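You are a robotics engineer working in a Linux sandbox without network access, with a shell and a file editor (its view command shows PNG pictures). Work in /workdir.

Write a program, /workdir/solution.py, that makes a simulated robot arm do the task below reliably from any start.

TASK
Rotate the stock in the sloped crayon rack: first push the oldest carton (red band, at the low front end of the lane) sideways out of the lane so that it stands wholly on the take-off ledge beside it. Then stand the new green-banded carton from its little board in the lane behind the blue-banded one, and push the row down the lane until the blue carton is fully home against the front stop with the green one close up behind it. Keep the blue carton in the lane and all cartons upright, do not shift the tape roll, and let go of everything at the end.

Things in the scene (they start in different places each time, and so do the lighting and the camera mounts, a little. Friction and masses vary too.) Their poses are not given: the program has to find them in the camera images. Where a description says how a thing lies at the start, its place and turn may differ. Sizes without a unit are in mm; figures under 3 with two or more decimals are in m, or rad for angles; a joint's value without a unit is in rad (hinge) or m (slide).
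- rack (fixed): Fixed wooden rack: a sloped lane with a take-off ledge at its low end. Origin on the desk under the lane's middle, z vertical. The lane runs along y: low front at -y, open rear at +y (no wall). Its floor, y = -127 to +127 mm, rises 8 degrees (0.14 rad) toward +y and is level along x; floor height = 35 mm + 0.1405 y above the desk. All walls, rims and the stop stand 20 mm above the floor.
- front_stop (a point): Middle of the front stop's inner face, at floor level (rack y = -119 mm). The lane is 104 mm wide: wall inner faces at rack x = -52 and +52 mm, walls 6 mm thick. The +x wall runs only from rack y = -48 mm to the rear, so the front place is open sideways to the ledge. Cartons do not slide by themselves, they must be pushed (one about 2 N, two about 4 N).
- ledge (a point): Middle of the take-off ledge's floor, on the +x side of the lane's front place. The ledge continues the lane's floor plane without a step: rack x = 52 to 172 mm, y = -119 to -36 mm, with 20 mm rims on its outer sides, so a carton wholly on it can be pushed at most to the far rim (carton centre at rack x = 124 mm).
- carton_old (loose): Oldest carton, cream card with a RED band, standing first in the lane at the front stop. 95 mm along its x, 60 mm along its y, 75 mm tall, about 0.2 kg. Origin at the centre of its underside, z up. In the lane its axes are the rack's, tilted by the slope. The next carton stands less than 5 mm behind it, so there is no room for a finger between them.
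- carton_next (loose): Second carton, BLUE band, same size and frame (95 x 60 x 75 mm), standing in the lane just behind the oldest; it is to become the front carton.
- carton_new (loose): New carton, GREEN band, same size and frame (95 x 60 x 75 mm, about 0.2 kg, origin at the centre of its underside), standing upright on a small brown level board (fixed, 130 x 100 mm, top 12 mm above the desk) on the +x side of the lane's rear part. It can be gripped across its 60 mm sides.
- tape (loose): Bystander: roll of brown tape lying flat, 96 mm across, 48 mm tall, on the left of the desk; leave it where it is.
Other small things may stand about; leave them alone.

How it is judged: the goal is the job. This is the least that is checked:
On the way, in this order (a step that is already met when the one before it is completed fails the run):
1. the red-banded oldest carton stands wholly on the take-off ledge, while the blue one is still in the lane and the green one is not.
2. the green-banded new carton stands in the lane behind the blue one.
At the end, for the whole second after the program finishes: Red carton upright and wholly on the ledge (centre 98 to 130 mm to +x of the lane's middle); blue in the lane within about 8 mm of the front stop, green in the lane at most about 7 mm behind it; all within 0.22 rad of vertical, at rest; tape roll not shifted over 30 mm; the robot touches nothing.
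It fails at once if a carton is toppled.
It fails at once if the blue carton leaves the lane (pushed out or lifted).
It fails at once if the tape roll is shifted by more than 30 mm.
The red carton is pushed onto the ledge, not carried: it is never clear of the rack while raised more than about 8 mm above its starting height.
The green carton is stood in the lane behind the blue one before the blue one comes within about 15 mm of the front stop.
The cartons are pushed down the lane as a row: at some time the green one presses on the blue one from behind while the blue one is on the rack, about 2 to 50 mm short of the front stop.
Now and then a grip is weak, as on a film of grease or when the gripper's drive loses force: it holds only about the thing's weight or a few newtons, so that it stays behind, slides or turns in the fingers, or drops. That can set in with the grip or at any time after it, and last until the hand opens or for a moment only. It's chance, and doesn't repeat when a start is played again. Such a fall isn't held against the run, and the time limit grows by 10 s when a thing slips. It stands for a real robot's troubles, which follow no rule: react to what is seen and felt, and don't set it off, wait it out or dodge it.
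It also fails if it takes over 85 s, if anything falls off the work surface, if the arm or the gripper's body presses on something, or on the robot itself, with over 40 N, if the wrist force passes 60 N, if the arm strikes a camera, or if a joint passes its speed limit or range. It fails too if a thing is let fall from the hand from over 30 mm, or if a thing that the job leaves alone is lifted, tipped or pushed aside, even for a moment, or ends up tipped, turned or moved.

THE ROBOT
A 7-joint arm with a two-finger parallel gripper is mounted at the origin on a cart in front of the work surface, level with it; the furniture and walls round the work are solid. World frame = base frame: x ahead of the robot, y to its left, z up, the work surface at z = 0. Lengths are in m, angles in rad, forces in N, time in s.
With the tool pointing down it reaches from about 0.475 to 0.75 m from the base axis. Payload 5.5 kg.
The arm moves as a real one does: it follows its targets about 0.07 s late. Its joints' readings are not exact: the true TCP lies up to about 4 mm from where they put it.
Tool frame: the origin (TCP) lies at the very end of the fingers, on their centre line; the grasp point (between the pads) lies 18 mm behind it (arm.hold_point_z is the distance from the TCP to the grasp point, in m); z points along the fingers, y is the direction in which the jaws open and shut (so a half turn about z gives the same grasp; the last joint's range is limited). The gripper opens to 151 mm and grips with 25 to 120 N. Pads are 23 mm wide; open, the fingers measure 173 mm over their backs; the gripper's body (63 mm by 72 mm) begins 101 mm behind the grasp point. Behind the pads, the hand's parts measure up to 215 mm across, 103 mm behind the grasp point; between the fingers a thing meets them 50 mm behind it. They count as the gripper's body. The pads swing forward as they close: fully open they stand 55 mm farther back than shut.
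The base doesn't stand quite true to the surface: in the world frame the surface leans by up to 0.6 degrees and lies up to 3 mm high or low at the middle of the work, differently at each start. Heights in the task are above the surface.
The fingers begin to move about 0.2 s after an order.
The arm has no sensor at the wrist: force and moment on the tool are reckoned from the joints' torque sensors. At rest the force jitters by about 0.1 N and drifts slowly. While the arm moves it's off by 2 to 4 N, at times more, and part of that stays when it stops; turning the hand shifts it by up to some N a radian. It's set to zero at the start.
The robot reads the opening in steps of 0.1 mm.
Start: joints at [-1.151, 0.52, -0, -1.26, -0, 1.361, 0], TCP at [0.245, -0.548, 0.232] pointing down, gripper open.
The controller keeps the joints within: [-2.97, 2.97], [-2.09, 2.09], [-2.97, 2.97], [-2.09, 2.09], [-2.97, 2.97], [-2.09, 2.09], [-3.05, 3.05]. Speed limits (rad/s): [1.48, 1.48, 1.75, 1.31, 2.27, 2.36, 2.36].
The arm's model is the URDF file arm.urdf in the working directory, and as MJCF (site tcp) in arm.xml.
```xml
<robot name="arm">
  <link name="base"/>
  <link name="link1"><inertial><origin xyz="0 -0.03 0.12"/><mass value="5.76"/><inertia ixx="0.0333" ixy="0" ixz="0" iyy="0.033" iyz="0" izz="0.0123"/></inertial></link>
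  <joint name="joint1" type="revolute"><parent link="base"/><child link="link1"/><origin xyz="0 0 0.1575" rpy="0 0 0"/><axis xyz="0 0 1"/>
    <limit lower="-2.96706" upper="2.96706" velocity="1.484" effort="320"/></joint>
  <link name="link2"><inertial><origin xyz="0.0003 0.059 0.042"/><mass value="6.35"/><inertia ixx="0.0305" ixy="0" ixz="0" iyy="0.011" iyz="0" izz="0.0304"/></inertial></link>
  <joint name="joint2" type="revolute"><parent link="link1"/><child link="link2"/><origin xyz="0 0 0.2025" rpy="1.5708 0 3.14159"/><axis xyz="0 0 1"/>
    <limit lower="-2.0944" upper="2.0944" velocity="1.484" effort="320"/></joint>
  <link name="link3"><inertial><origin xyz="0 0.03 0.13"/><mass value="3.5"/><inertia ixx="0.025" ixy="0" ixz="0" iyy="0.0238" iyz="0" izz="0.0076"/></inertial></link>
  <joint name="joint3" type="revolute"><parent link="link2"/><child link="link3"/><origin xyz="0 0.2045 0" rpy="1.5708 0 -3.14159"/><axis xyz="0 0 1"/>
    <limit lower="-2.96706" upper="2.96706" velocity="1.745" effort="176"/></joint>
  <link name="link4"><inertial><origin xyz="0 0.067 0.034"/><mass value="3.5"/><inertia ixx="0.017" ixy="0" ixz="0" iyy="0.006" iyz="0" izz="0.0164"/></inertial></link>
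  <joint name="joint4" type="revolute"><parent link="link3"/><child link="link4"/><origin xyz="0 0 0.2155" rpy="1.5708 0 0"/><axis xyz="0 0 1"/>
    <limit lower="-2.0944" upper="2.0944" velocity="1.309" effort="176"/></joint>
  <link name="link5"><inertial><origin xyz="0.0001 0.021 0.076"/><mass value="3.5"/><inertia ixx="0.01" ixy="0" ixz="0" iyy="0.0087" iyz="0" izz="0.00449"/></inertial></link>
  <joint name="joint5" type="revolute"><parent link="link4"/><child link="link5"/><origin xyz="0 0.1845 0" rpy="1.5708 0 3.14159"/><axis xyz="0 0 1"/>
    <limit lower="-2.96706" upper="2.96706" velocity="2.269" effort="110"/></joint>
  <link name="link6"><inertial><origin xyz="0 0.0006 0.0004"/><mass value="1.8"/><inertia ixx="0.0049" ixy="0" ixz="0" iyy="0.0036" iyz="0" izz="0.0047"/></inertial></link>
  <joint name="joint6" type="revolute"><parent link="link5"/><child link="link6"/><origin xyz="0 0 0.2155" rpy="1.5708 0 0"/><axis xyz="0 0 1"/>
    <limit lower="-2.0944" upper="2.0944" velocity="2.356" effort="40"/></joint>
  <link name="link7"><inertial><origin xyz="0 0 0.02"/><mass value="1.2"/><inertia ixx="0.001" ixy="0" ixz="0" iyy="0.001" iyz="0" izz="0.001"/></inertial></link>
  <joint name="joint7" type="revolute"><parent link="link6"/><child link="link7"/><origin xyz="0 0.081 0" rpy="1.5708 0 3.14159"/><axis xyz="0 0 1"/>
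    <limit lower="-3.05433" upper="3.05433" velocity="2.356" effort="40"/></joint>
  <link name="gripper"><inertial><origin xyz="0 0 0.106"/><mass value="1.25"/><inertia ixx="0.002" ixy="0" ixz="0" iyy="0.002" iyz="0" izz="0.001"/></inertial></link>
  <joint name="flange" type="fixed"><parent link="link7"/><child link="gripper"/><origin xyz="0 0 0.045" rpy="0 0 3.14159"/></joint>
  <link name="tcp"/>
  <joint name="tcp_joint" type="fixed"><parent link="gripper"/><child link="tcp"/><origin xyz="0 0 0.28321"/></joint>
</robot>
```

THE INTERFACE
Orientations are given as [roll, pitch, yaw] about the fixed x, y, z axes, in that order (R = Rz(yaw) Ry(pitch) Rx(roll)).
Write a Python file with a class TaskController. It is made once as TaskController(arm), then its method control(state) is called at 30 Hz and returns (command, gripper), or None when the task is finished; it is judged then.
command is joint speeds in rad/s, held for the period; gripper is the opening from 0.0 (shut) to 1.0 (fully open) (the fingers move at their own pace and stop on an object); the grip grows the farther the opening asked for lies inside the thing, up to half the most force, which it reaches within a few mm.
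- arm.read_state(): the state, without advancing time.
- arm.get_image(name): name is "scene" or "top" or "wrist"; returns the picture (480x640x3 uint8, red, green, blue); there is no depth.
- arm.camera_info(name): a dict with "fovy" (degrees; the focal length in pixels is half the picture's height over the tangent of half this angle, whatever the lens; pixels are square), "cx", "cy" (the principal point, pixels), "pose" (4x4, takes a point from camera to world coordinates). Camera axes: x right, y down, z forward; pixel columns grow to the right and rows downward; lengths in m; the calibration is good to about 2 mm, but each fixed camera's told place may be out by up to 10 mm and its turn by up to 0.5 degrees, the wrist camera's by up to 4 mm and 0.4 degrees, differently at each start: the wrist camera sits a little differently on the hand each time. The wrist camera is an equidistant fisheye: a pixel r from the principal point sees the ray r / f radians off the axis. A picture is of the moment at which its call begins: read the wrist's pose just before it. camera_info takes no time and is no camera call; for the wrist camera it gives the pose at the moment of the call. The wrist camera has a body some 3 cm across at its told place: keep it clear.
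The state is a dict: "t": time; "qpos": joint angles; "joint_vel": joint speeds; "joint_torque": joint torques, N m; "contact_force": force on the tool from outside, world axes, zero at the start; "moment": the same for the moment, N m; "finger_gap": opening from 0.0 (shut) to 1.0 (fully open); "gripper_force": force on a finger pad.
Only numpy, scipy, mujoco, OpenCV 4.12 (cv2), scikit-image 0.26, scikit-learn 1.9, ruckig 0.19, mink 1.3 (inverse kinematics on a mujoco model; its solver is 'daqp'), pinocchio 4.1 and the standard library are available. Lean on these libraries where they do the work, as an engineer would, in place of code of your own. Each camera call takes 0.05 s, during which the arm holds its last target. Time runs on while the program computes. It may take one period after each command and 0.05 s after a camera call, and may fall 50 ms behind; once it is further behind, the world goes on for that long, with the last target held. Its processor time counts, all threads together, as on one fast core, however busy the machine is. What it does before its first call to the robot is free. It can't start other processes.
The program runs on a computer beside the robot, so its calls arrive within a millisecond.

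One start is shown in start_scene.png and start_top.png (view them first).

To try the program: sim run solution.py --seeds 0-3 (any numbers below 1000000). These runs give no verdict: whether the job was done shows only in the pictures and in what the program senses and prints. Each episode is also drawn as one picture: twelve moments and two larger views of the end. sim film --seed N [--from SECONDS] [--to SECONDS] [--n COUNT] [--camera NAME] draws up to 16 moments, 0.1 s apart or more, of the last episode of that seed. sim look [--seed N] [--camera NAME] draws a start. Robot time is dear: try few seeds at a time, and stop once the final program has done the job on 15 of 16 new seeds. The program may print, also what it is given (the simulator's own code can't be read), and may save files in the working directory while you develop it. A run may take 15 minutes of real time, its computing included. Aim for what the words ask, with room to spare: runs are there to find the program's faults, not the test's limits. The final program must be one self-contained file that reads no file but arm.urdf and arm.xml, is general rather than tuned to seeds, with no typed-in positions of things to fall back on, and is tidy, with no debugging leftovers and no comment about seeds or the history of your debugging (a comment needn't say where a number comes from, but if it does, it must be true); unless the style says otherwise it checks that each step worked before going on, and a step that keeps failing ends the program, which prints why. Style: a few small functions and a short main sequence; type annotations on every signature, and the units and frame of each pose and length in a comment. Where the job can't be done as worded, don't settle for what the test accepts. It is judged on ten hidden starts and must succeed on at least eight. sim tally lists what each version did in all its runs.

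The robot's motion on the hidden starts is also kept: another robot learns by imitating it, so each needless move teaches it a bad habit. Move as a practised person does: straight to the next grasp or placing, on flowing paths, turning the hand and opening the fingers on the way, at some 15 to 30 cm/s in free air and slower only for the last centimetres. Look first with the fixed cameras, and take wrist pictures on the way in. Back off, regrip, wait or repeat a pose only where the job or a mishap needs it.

View /workdir/start_scene.png

View /workdir/start_top.png

```bash
cd /workdir; ls -la; cat arm.xml; sim --help; nproc
```

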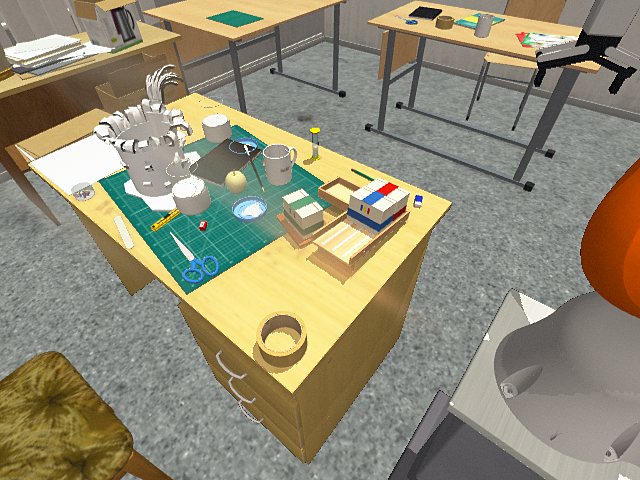

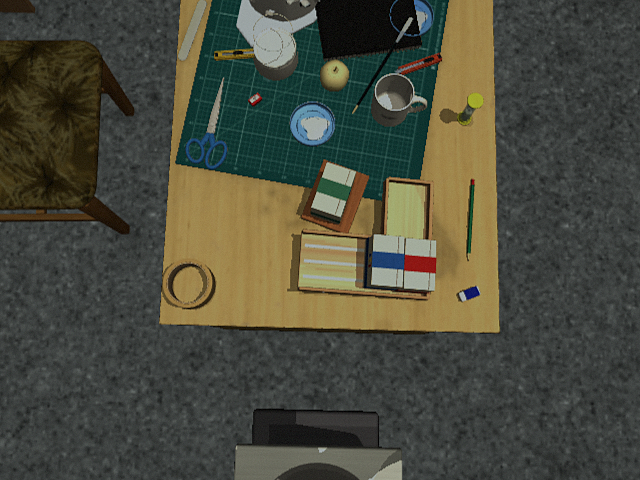

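```text
total 1124
drwxr-xr-x  3 agent agent   4096 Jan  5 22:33 .
drwxr-xr-x 23 root  root    4096 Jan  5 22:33 ..
-rw-r--r--  1 agent agent   3295 Jan  1  1970 arm.urdf
-rw-r--r--  1 agent agent   2249 Jan  1  1970 arm.xml
drwxr-xr-x  2 agent agent   4096 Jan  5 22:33 pics
-rw-r--r--  1 agent agent 610153 Jan  1  1970 start_scene.png
-rw-r--r--  1 agent agent 517612 Jan  1  1970 start_top.png
<mujoco model="arm">
  <compiler angle="radian" eulerseq="XYZ"/>
  <worldbody>
    <body name="link1" pos="0 0 0.1575" euler="0 0 0">
      <joint name="joint1" axis="0 0 1" range="-2.96706 2.96706" armature="6.62"/>
      <inertial pos="0 -0.03 0.12" mass="5.76" fullinertia="0.0333 0.033 0.0123 0 0 0"/>
      <body name="link2" pos="0 0 0.2025" euler="1.5708 0 3.14159">
        <joint name="joint2" axis="0 0 1" range="-2.0944 2.0944" armature="6.62"/>
        <inertial pos="0.0003 0.059 0.042" mass="6.35" fullinertia="0.0305 0.011 0.0304 0 0 0"/>
        <body name="link3" pos="0 0.2045 0" euler="1.5708 0 -3.14159">
          <joint name="joint3" axis="0 0 1" range="-2.96706 2.96706" armature="3.14"/>
          <inertial pos="0 0.03 0.13" mass="3.5" fullinertia="0.025 0.0238 0.0076 0 0 0"/>
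          <body name="link4" pos="0 0 0.2155" euler="1.5708 0 0">
            <joint name="joint4" axis="0 0 1" range="-2.0944 2.0944" armature="3.14"/>
            <inertial pos="0 0.067 0.034" mass="3.5" fullinertia="0.017 0.006 0.0164 0 0 0"/>
            <body name="link5" pos="0 0.1845 0" euler="1.5708 0 3.14159">
              <joint name="joint5" axis="0 0 1" range="-2.96706 2.96706" armature="1.76"/>
              <inertial pos="0.0001 0.021 0.076" mass="3.5" fullinertia="0.01 0.0087 0.00449 0 0 0"/>
              <body name="link6" pos="0 0 0.2155" euler="1.5708 0 0">
                <joint name="joint6" axis="0 0 1" range="-2.0944 2.0944" armature="0.515"/>
                <inertial pos="0 0.0006 0.0004" mass="1.8" fullinertia="0.0049 0.0036 0.0047 0 0 0"/>
                <body name="link7" pos="0 0.081 0" euler="1.5708 0 3.14159">
                  <joint name="joint7" axis="0 0 1" range="-3.05433 3.05433" armature="0.504"/>
                  <inertial pos="0 0 0.02" mass="1.2" fullinertia="0.001 0.001 0.001 0 0 0"/>
                  <body name="gripper" pos="0 0 0.045" euler="0 0 3.14159">
                    <inertial pos="0 0 0.106" mass="1.25" diaginertia="0.002 0.002 0.001"/>
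                    <site name="tcp" pos="0 0 0.28321"/>
                  </body>
                </body>
              </body>
            </body>
          </body>
        </body>
      </body>
    </body>
  </worldbody>
</mujoco>usage: sim [-h] {run,look,film,tally} ...

positional arguments:
  {run,look,film,tally}

options:
  -h, --help            show this help message and exit
4
```

```bash
cd /workdir; for c in run look film tally; do sim $c --help; done
mkdir -p data; cat > probe.py <<'E'
import numpy as np, cv2, pickle, os, time
class TaskController:
    def __init__(s, arm): s.arm=arm
    def control(s, st):
        d={'st':st}
        for n in ('scene','top','wrist'):
            d[n]=(s.arm.camera_info(n), s.arm.get_image(n))
        k=abs(hash(d['top'][0]['pose'].tobytes() if hasattr(d['top'][0]['pose'],'tobytes') else str(d['top'][0]['pose'])))%100000
        pickle.dump(d,open(f'data/p{k}.pkl','wb'))
        print(k, st, s.arm.hold_point_z, [a for a in dir(s.arm) if a[0]!='_'])
        for n in ('scene','top','wrist'): print(n,d[n][0])
        return None
E
time sim run probe.py --seeds 0-1; sim look --seed 2 --camera top; ls pics data
```

```text
usage: sim run [-h] [--seeds SEEDS] [--film] program

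positional arguments:
  program

options:
  -h, --help     show this help message and exit
  --seeds SEEDS
  --film
usage: sim look [-h] [--seed SEED] [--camera CAMERA]

options:
  -h, --help       show this help message and exit
  --seed SEED
  --camera CAMERA
usage: sim film [-h] [--seed SEED] [--from START] [--to STOP] [--n N]
                [--camera CAMERA]

options:
  -h, --help       show this help message and exit
  --seed SEED
  --from START
  --to STOP
  --n N
  --camera CAMERA
usage: sim tally [-h] [program]

positional arguments:
  program

options:
  -h, --help  show this help message and exit
seed 0: ran (1.45 s)
  peaks (forces smoothed over 0.04 s; joint_speed as a share of its limit): {'wrist_N': 0.02, 'joint_speed': 0.0}
  printed:
    39740 {'t': 0.0, 'qpos': array([-1.15101303e+00,  5.20193029e-01,  2.49539534e-05, -1.26019481e+00,
            1.34269919e-08,  1.36116590e+00,  2.45196132e-05]), 'joint_vel': array([-0.00312369, -0.00115241, -0.0026655 ,  0.00017057,  0.00129175,
            0.00473528,  0.00038987]), 'joint_torque': array([-1.78659952e-01, -5.75997078e+01, -4.80747604e-01,  2.74078008e+01,
           -7.22288746e-01, -4.53064035e-02,  6.55232213e-02]), 'contact_force': array([0., 0., 0.]), 'moment': array([-0.0041027 , -0.00265378, -0.00617111]), 'gripper_force': 0.0, 'finger_gap': 0.999767904509284} 0.018 ['Unreachable', 'camera_info', 'get_image', 'hold_point_z', 'read_state']
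    scene {'fovy': 67.59144297673535, 'cx': 316.47447827831866, 'cy': 234.3736961780141, 'pose': array([[-0.82589384, -0.3961549 ,  0.40119904,  0.19370082],
           [-0.56343329,  0.6064268 , -0.56106102,  0.46784992],
           [-0.02103078, -0.68942573, -0.72405101,  0.65664124],
           [ 0.        ,  0.        ,  0.        ,  1.        ]])}
    top {'fovy': 38.628396865359804, 'cx': 318.6522327283361, 'cy': 237.03476668492914, 'pose': array([[-2.64849339e-04, -9.81948878e-01,  1.89146319e-01,
             3.15867267e-01],
           [-9.99993940e-01,  9.16633262e-04,  3.35845431e-03,
             2.70449290e-02],
           [-3.47120825e-03, -1.89144283e-01, -9.81943171e-01,
             1.34701622e+00],
           [ 0.00000000e+00,  0.00000000e+00,  0.00000000e+00,
             1.00000000e+00]])}
    wrist {'fovy': 65.18009414667236, 'cx': 324.5817831552717, 'cy': 236.993677617684, 'pose': array([[-9.13000967e-01, -3.82940580e-01, -1.40661813e-01,
             3.01701759e-01],
           [-4.07957282e-01,  8.57266577e-01,  3.14109650e-01,
            -6.24984815e-01],
           [ 2.99338979e-04,  3.44166425e-01, -9.38908612e-01,
             4.54701890e-01],
           [ 0.00000000e+00,  0.00000000e+00,  0.00000000e+00,
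             1.00000000e+00]])}
seed 1: ran (1.45 s)
  peaks (forces smoothed over 0.04 s; joint_speed as a share of its limit): {'wrist_N': 0.04, 'joint_speed': 0.0}
  printed:
    19851 {'t': 0.0, 'qpos': array([-1.15099726e+00,  5.20207500e-01,  2.98066923e-06, -1.26021041e+00,
            4.23145881e-06,  1.36120731e+00, -6.50774108e-06]), 'joint_vel': array([-0.00261411, -0.00025534,  0.00322795,  0.00228399,  0.00205217,
            0.00234487,  0.00136338]), 'joint_torque': array([ 4.02869392e-01, -5.76263161e+01, -1.66350759e-01,  2.74717764e+01,
           -6.21054334e-01, -8.90400420e-03,  6.44736906e-02]), 'contact_force': array([0., 0., 0.]), 'moment': array([ 0.00608972, -0.01393299,  0.00412222]), 'gripper_force': 0.0, 'finger_gap': 0.999767904509284} 0.018 ['Unreachable', 'camera_info', 'get_image', 'hold_point_z', 'read_state']
    scene {'fovy': 67.59144297673535, 'cx': 316.47447827831866, 'cy': 234.3736961780141, 'pose': array([[-0.78678385, -0.44715972,  0.42546369,  0.21688209],
           [-0.61722757,  0.56872587, -0.54367362,  0.49140737],
           [ 0.00113674, -0.69036155, -0.72346364,  0.65262504],
           [ 0.        ,  0.        ,  0.        ,  1.        ]])}
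    top {'fovy': 38.628396865359804, 'cx': 318.6522327283361, 'cy': 237.03476668492914, 'pose': array([[-0.01890102, -0.98735925,  0.15736731,  0.32153682],
           [-0.99982001,  0.01840631, -0.00460057,  0.02609372],
           [ 0.00164586, -0.15742594, -0.98752943,  1.33838345],
           [ 0.        ,  0.        ,  0.        ,  1.        ]])}
    wrist {'fovy': 65.18009414667236, 'cx': 324.5817831552717, 'cy': 236.993677617684, 'pose': array([[-9.13000951e-01, -3.82940608e-01, -1.40661844e-01,
             3.01703580e-01],
           [-4.07957319e-01,  8.57266600e-01,  3.14109539e-01,
            -6.24983804e-01],
           [ 2.99403209e-04,  3.44166336e-01, -9.38908645e-01,
             4.54698047e-01],
           [ 0.00000000e+00,  0.00000000e+00,  0.00000000e+00,
             1.00000000e+00]])}
2 run
picture: /workdir/pics/look_1.png
data:
p19851.pkl
p39740.pkl

pics:
look_1.png

real	0m4.347s
user	0m0.015s
sys	0m0.008s
```

```bash
cd /workdir; mv data/p39740.pkl data/s0.pkl; mv data/p19851.pkl data/s1.pkl
for s in 2 3 4 5 6 7 8 9 10 11; do sim run probe.py --seeds $s >/dev/null; mv data/p*.pkl data/s$s.pkl; done
cat > mont.py <<'E'
import pickle,cv2,numpy as np
D=[pickle.load(open(f'data/s{i}.pkl','rb')) for i in range(12)]
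for n in('top','scene'):
    ims=[d[n][1][:,:,::-1] for d in D]
    cv2.imwrite(f'pics/m_{n}.png',np.vstack([np.hstack(ims[i:i+3]) for i in range(0,12,3)]))
cv2.imwrite('pics/w.png',D[0]['wrist'][1][:,:,::-1])
E
python3 mont.py
```

View /workdir/pics/m_top.png

View /workdir/pics/m_scene.png

View /workdir/pics/w.png

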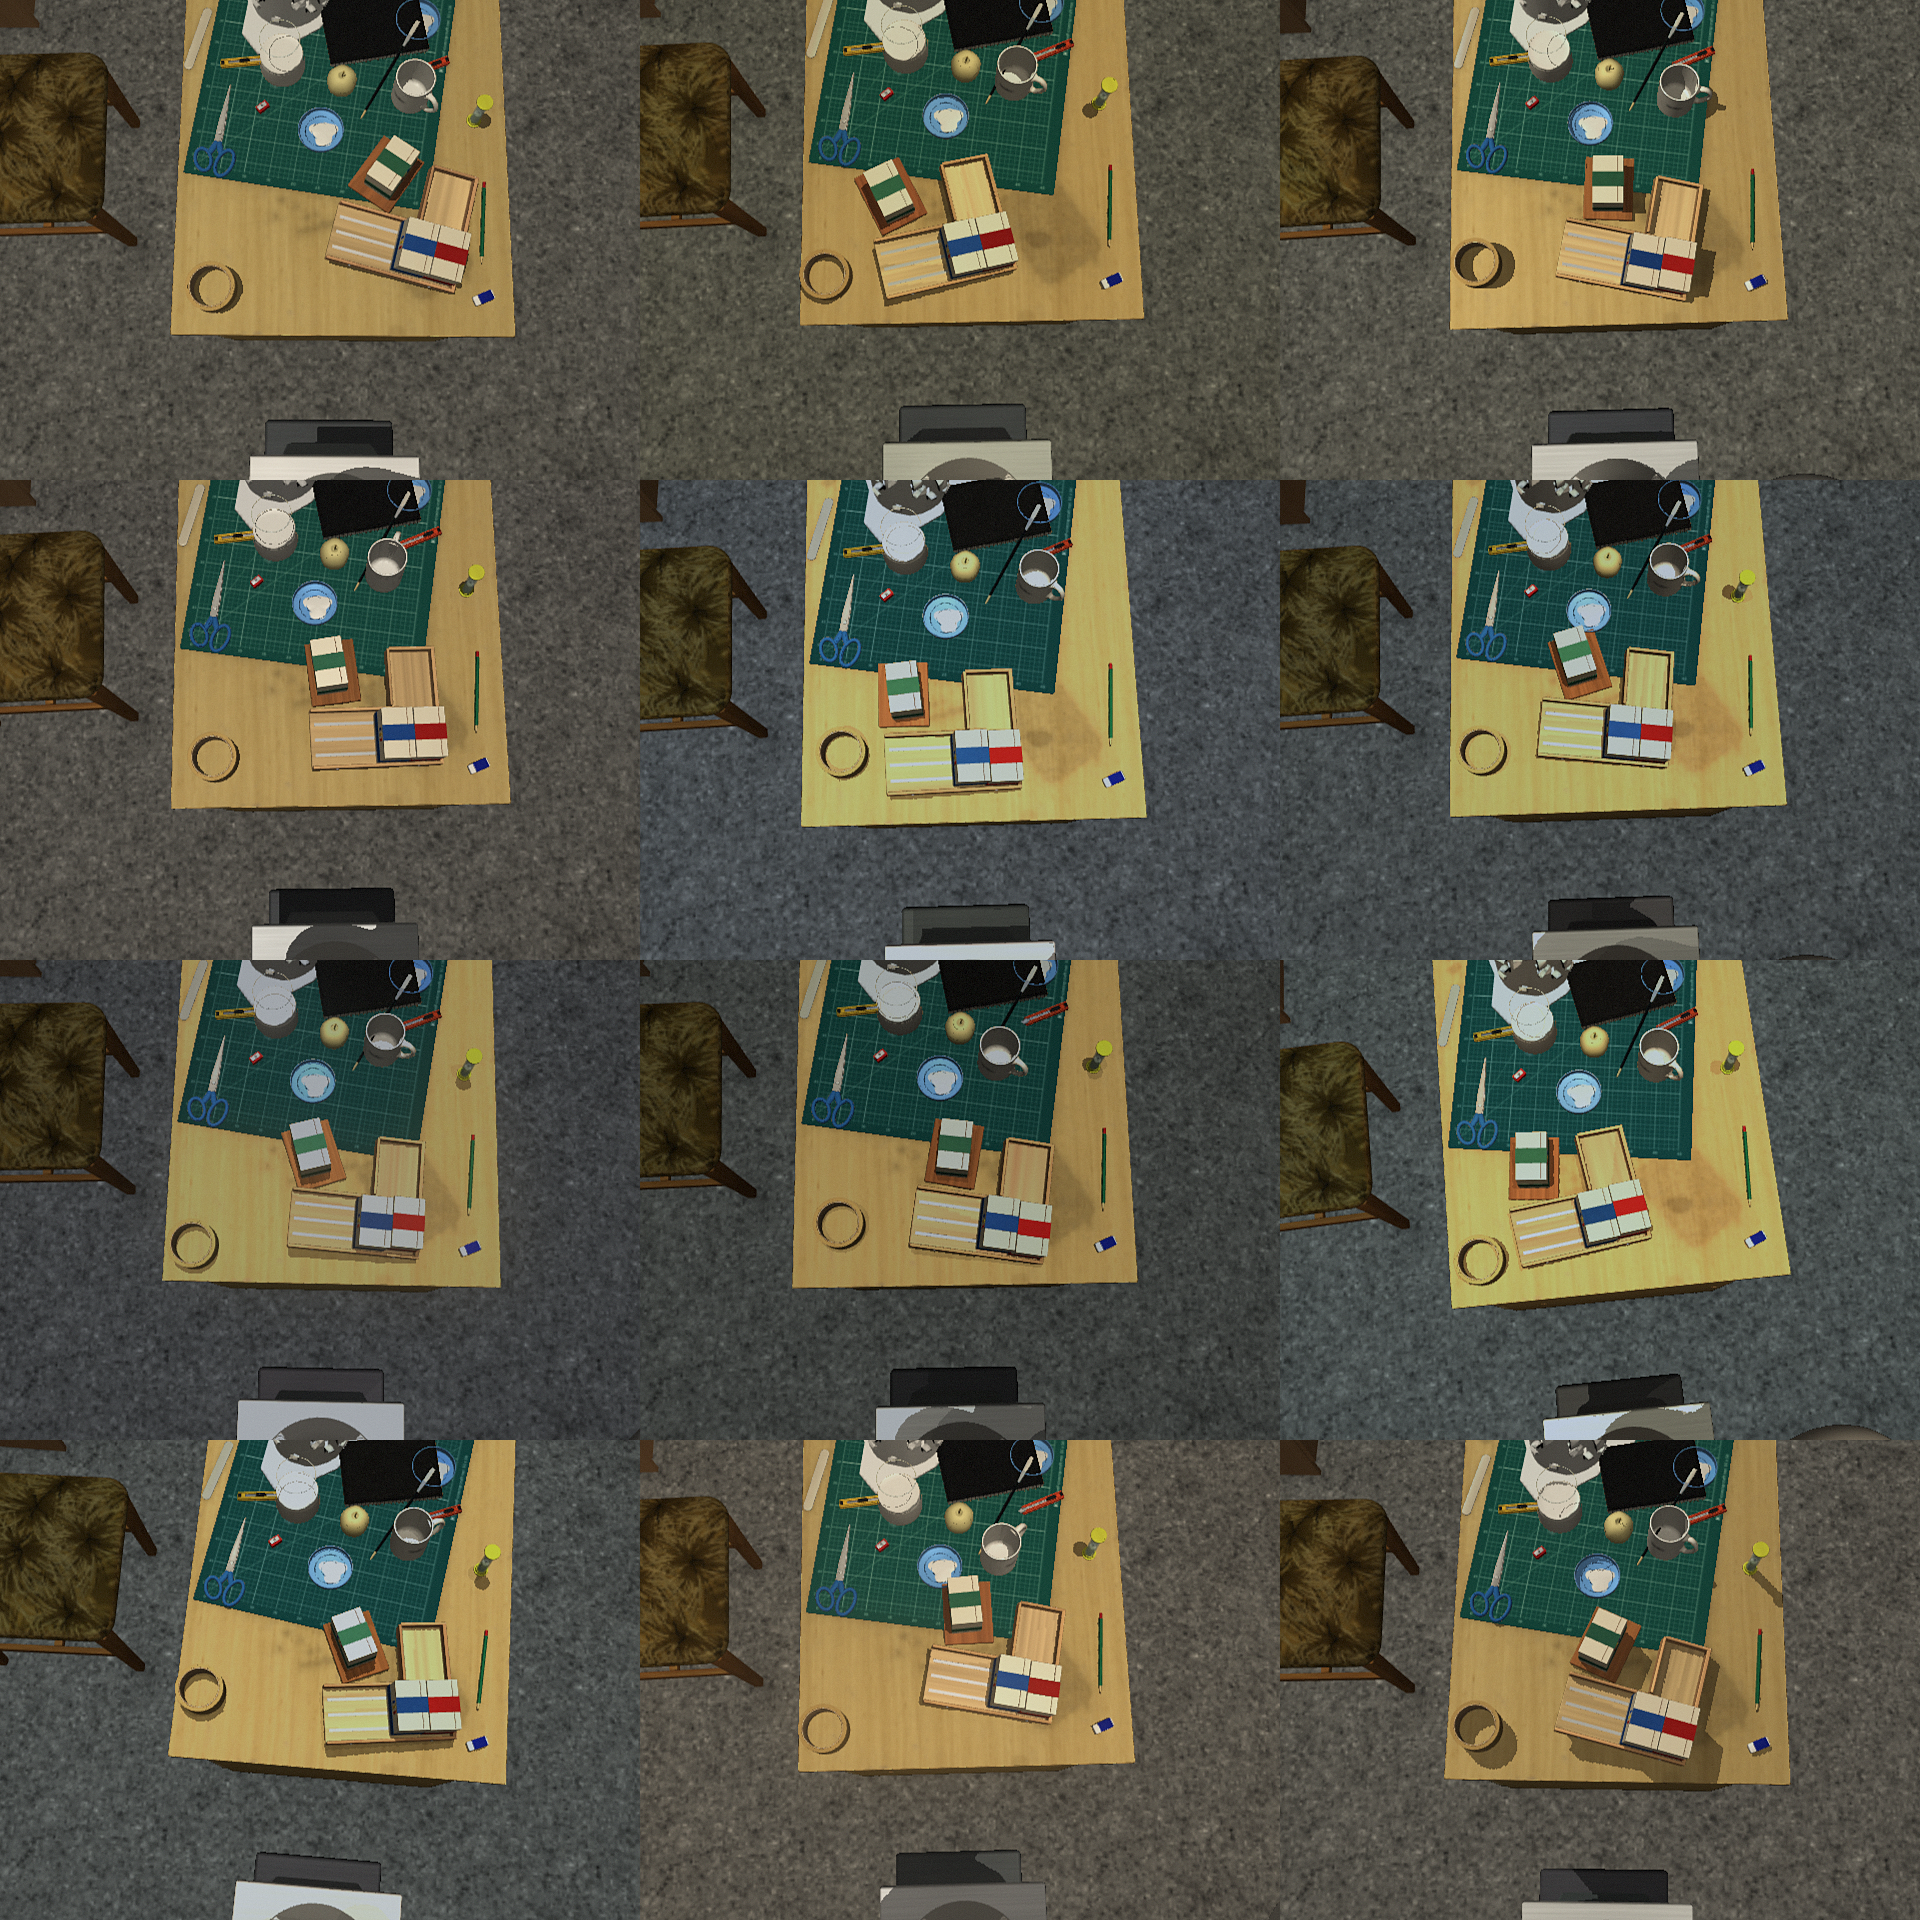

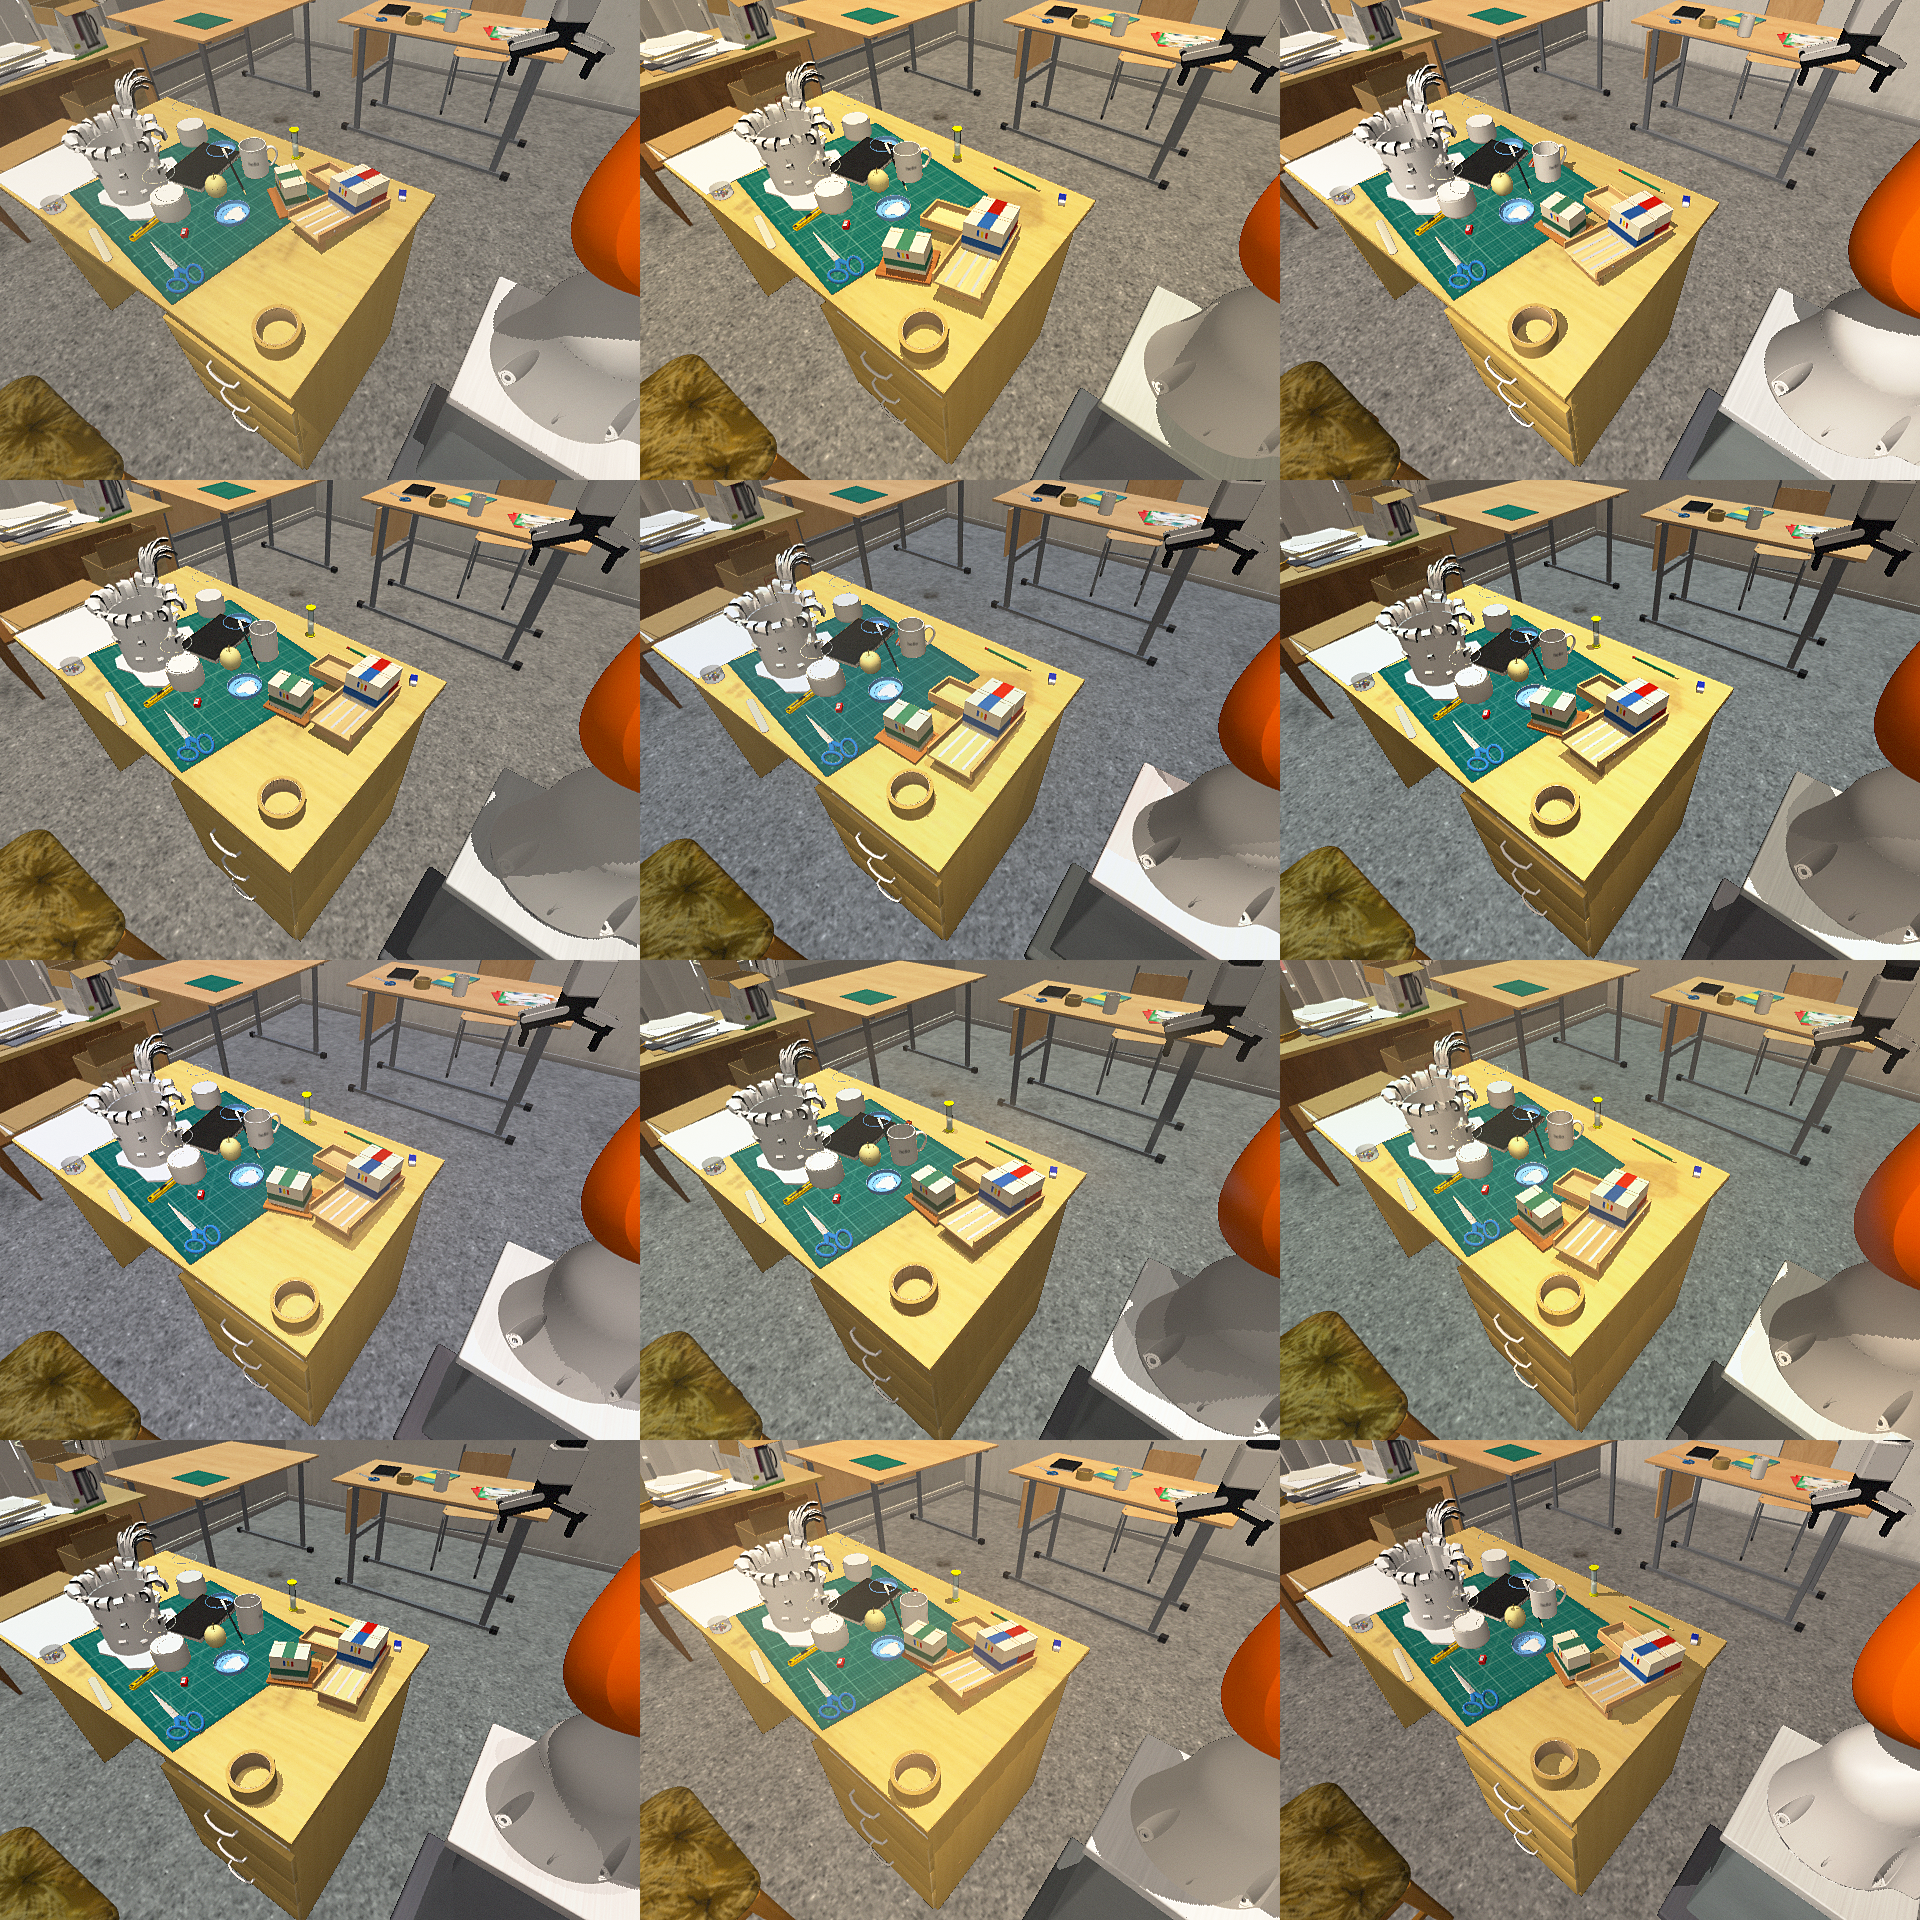

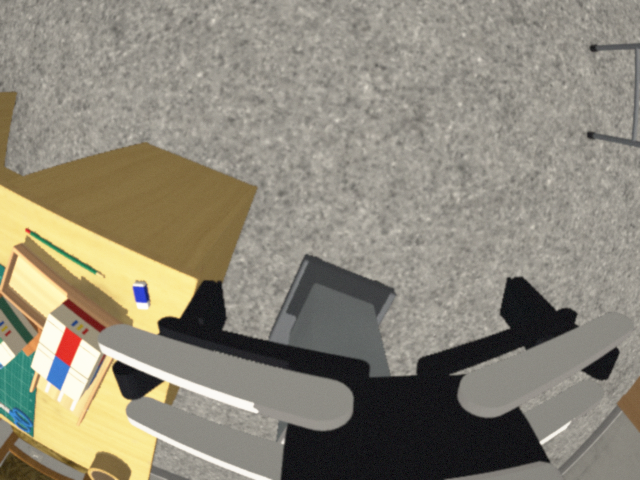

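```bash
cd /workdir; cat > z.py <<'E'
import pickle,cv2,numpy as np,mujoco
D=[pickle.load(open(f'data/s{i}.pkl','rb')) for i in range(12)]
def z(i,n,x,y): return cv2.resize(D[i][n][1][y:y+170,x:x+190,::-1],None,fx=5,fy=5,interpolation=cv2.INTER_CUBIC)
cv2.imwrite('pics/z.png',np.vstack([np.hstack([z(3,'top',280,140),z(4,'top',220,160)]),np.hstack([z(3,'scene',240,140),z(1,'scene',220,160)])]))
m=mujoco.MjModel.from_xml_path('arm.xml');d=mujoco.MjData(m)
np.set_printoptions(precision=4,suppress=True)
for i in range(3):
    d.qpos[:]=D[i]['st']['qpos'];mujoco.mj_kinematics(m,d)
    T=np.eye(4);T[:3,:3]=d.site_xmat[0].reshape(3,3);T[:3,3]=d.site_xpos[0]
    print(T);print(np.linalg.inv(T)@D[i]['wrist'][0]['pose'])
for d in D: print([ (round(d[n][0]['fovy'],2),round(d[n][0]['cx'],1),d[n][0]['pose'][:3,3]) for n in('top','scene')])
E
python3 z.py
```

View /workdir/pics/z.png

```text
[[ 0.4076 -0.9132  0.      0.2446]
 [-0.9132 -0.4076 -0.     -0.5479]
 [ 0.     -0.     -1.      0.232 ]
 [ 0.      0.      0.      1.    ]]
[[ 0.0004 -0.9389 -0.3442  0.0937]
 [ 1.      0.0003  0.0004 -0.0208]
 [-0.0003 -0.3442  0.9389 -0.2227]
 [ 0.      0.      0.      1.    ]]
[[ 0.4076 -0.9132 -0.      0.2445]
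 [-0.9132 -0.4076  0.     -0.5479]
 [-0.     -0.     -1.      0.232 ]
 [ 0.      0.      0.      1.    ]]
[[ 0.0004 -0.9389 -0.3441  0.0937]
 [ 1.      0.0003  0.0004 -0.0208]
 [-0.0003 -0.3441  0.9389 -0.2227]
 [ 0.      0.      0.      1.    ]]
[[ 0.4076 -0.9132 -0.      0.2446]
 [-0.9132 -0.4076  0.     -0.5479]
 [-0.      0.     -1.      0.232 ]
 [ 0.      0.      0.      1.    ]]
[[ 0.0004 -0.9389 -0.3441  0.0937]
 [ 1.      0.0003  0.0004 -0.0208]
 [-0.0003 -0.3441  0.9389 -0.2227]
 [ 0.      0.      0.      1.    ]]
[(38.63, 318.7, array([0.3159, 0.027 , 1.347 ])), (67.59, 316.5, array([0.1937, 0.4678, 0.6566]))]
[(38.63, 318.7, array([0.3215, 0.0261, 1.3384])), (67.59, 316.5, array([0.2169, 0.4914, 0.6526]))]
[(38.63, 318.7, array([0.2978, 0.0064, 1.3688])), (67.59, 316.5, array([0.1865, 0.4699, 0.6579]))]
[(38.63, 318.7, array([0.3015, 0.0118, 1.3592])), (67.59, 316.5, array([0.192 , 0.4851, 0.656 ]))]
[(38.63, 318.7, array([0.3213, 0.0253, 1.3358])), (67.59, 316.5, array([0.2085, 0.4978, 0.6796]))]
[(38.63, 318.7, array([0.2894, 0.0107, 1.3618])), (67.59, 316.5, array([0.2025, 0.4961, 0.6543]))]
[(38.63, 318.7, array([0.3049, 0.0023, 1.3705])), (67.59, 316.5, array([0.2171, 0.5016, 0.6818]))]
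[(38.63, 318.7, array([0.3045, 0.0213, 1.3347])), (67.59, 316.5, array([0.1755, 0.4762, 0.6492]))]
[(38.63, 318.7, array([0.2927, 0.0281, 1.359 ])), (67.59, 316.5, array([0.1833, 0.4939, 0.6695]))]
[(38.63, 318.7, array([0.2984, 0.0248, 1.3634])), (67.59, 316.5, array([0.192 , 0.5082, 0.65  ]))]
[(38.63, 318.7, array([0.3114, 0.0111, 1.3709])), (67.59, 316.5, array([0.1848, 0.4938, 0.6551]))]
[(38.63, 318.7, array([0.2827, 0.0253, 1.3324])), (67.59, 316.5, array([0.1776, 0.4985, 0.6635]))]
```

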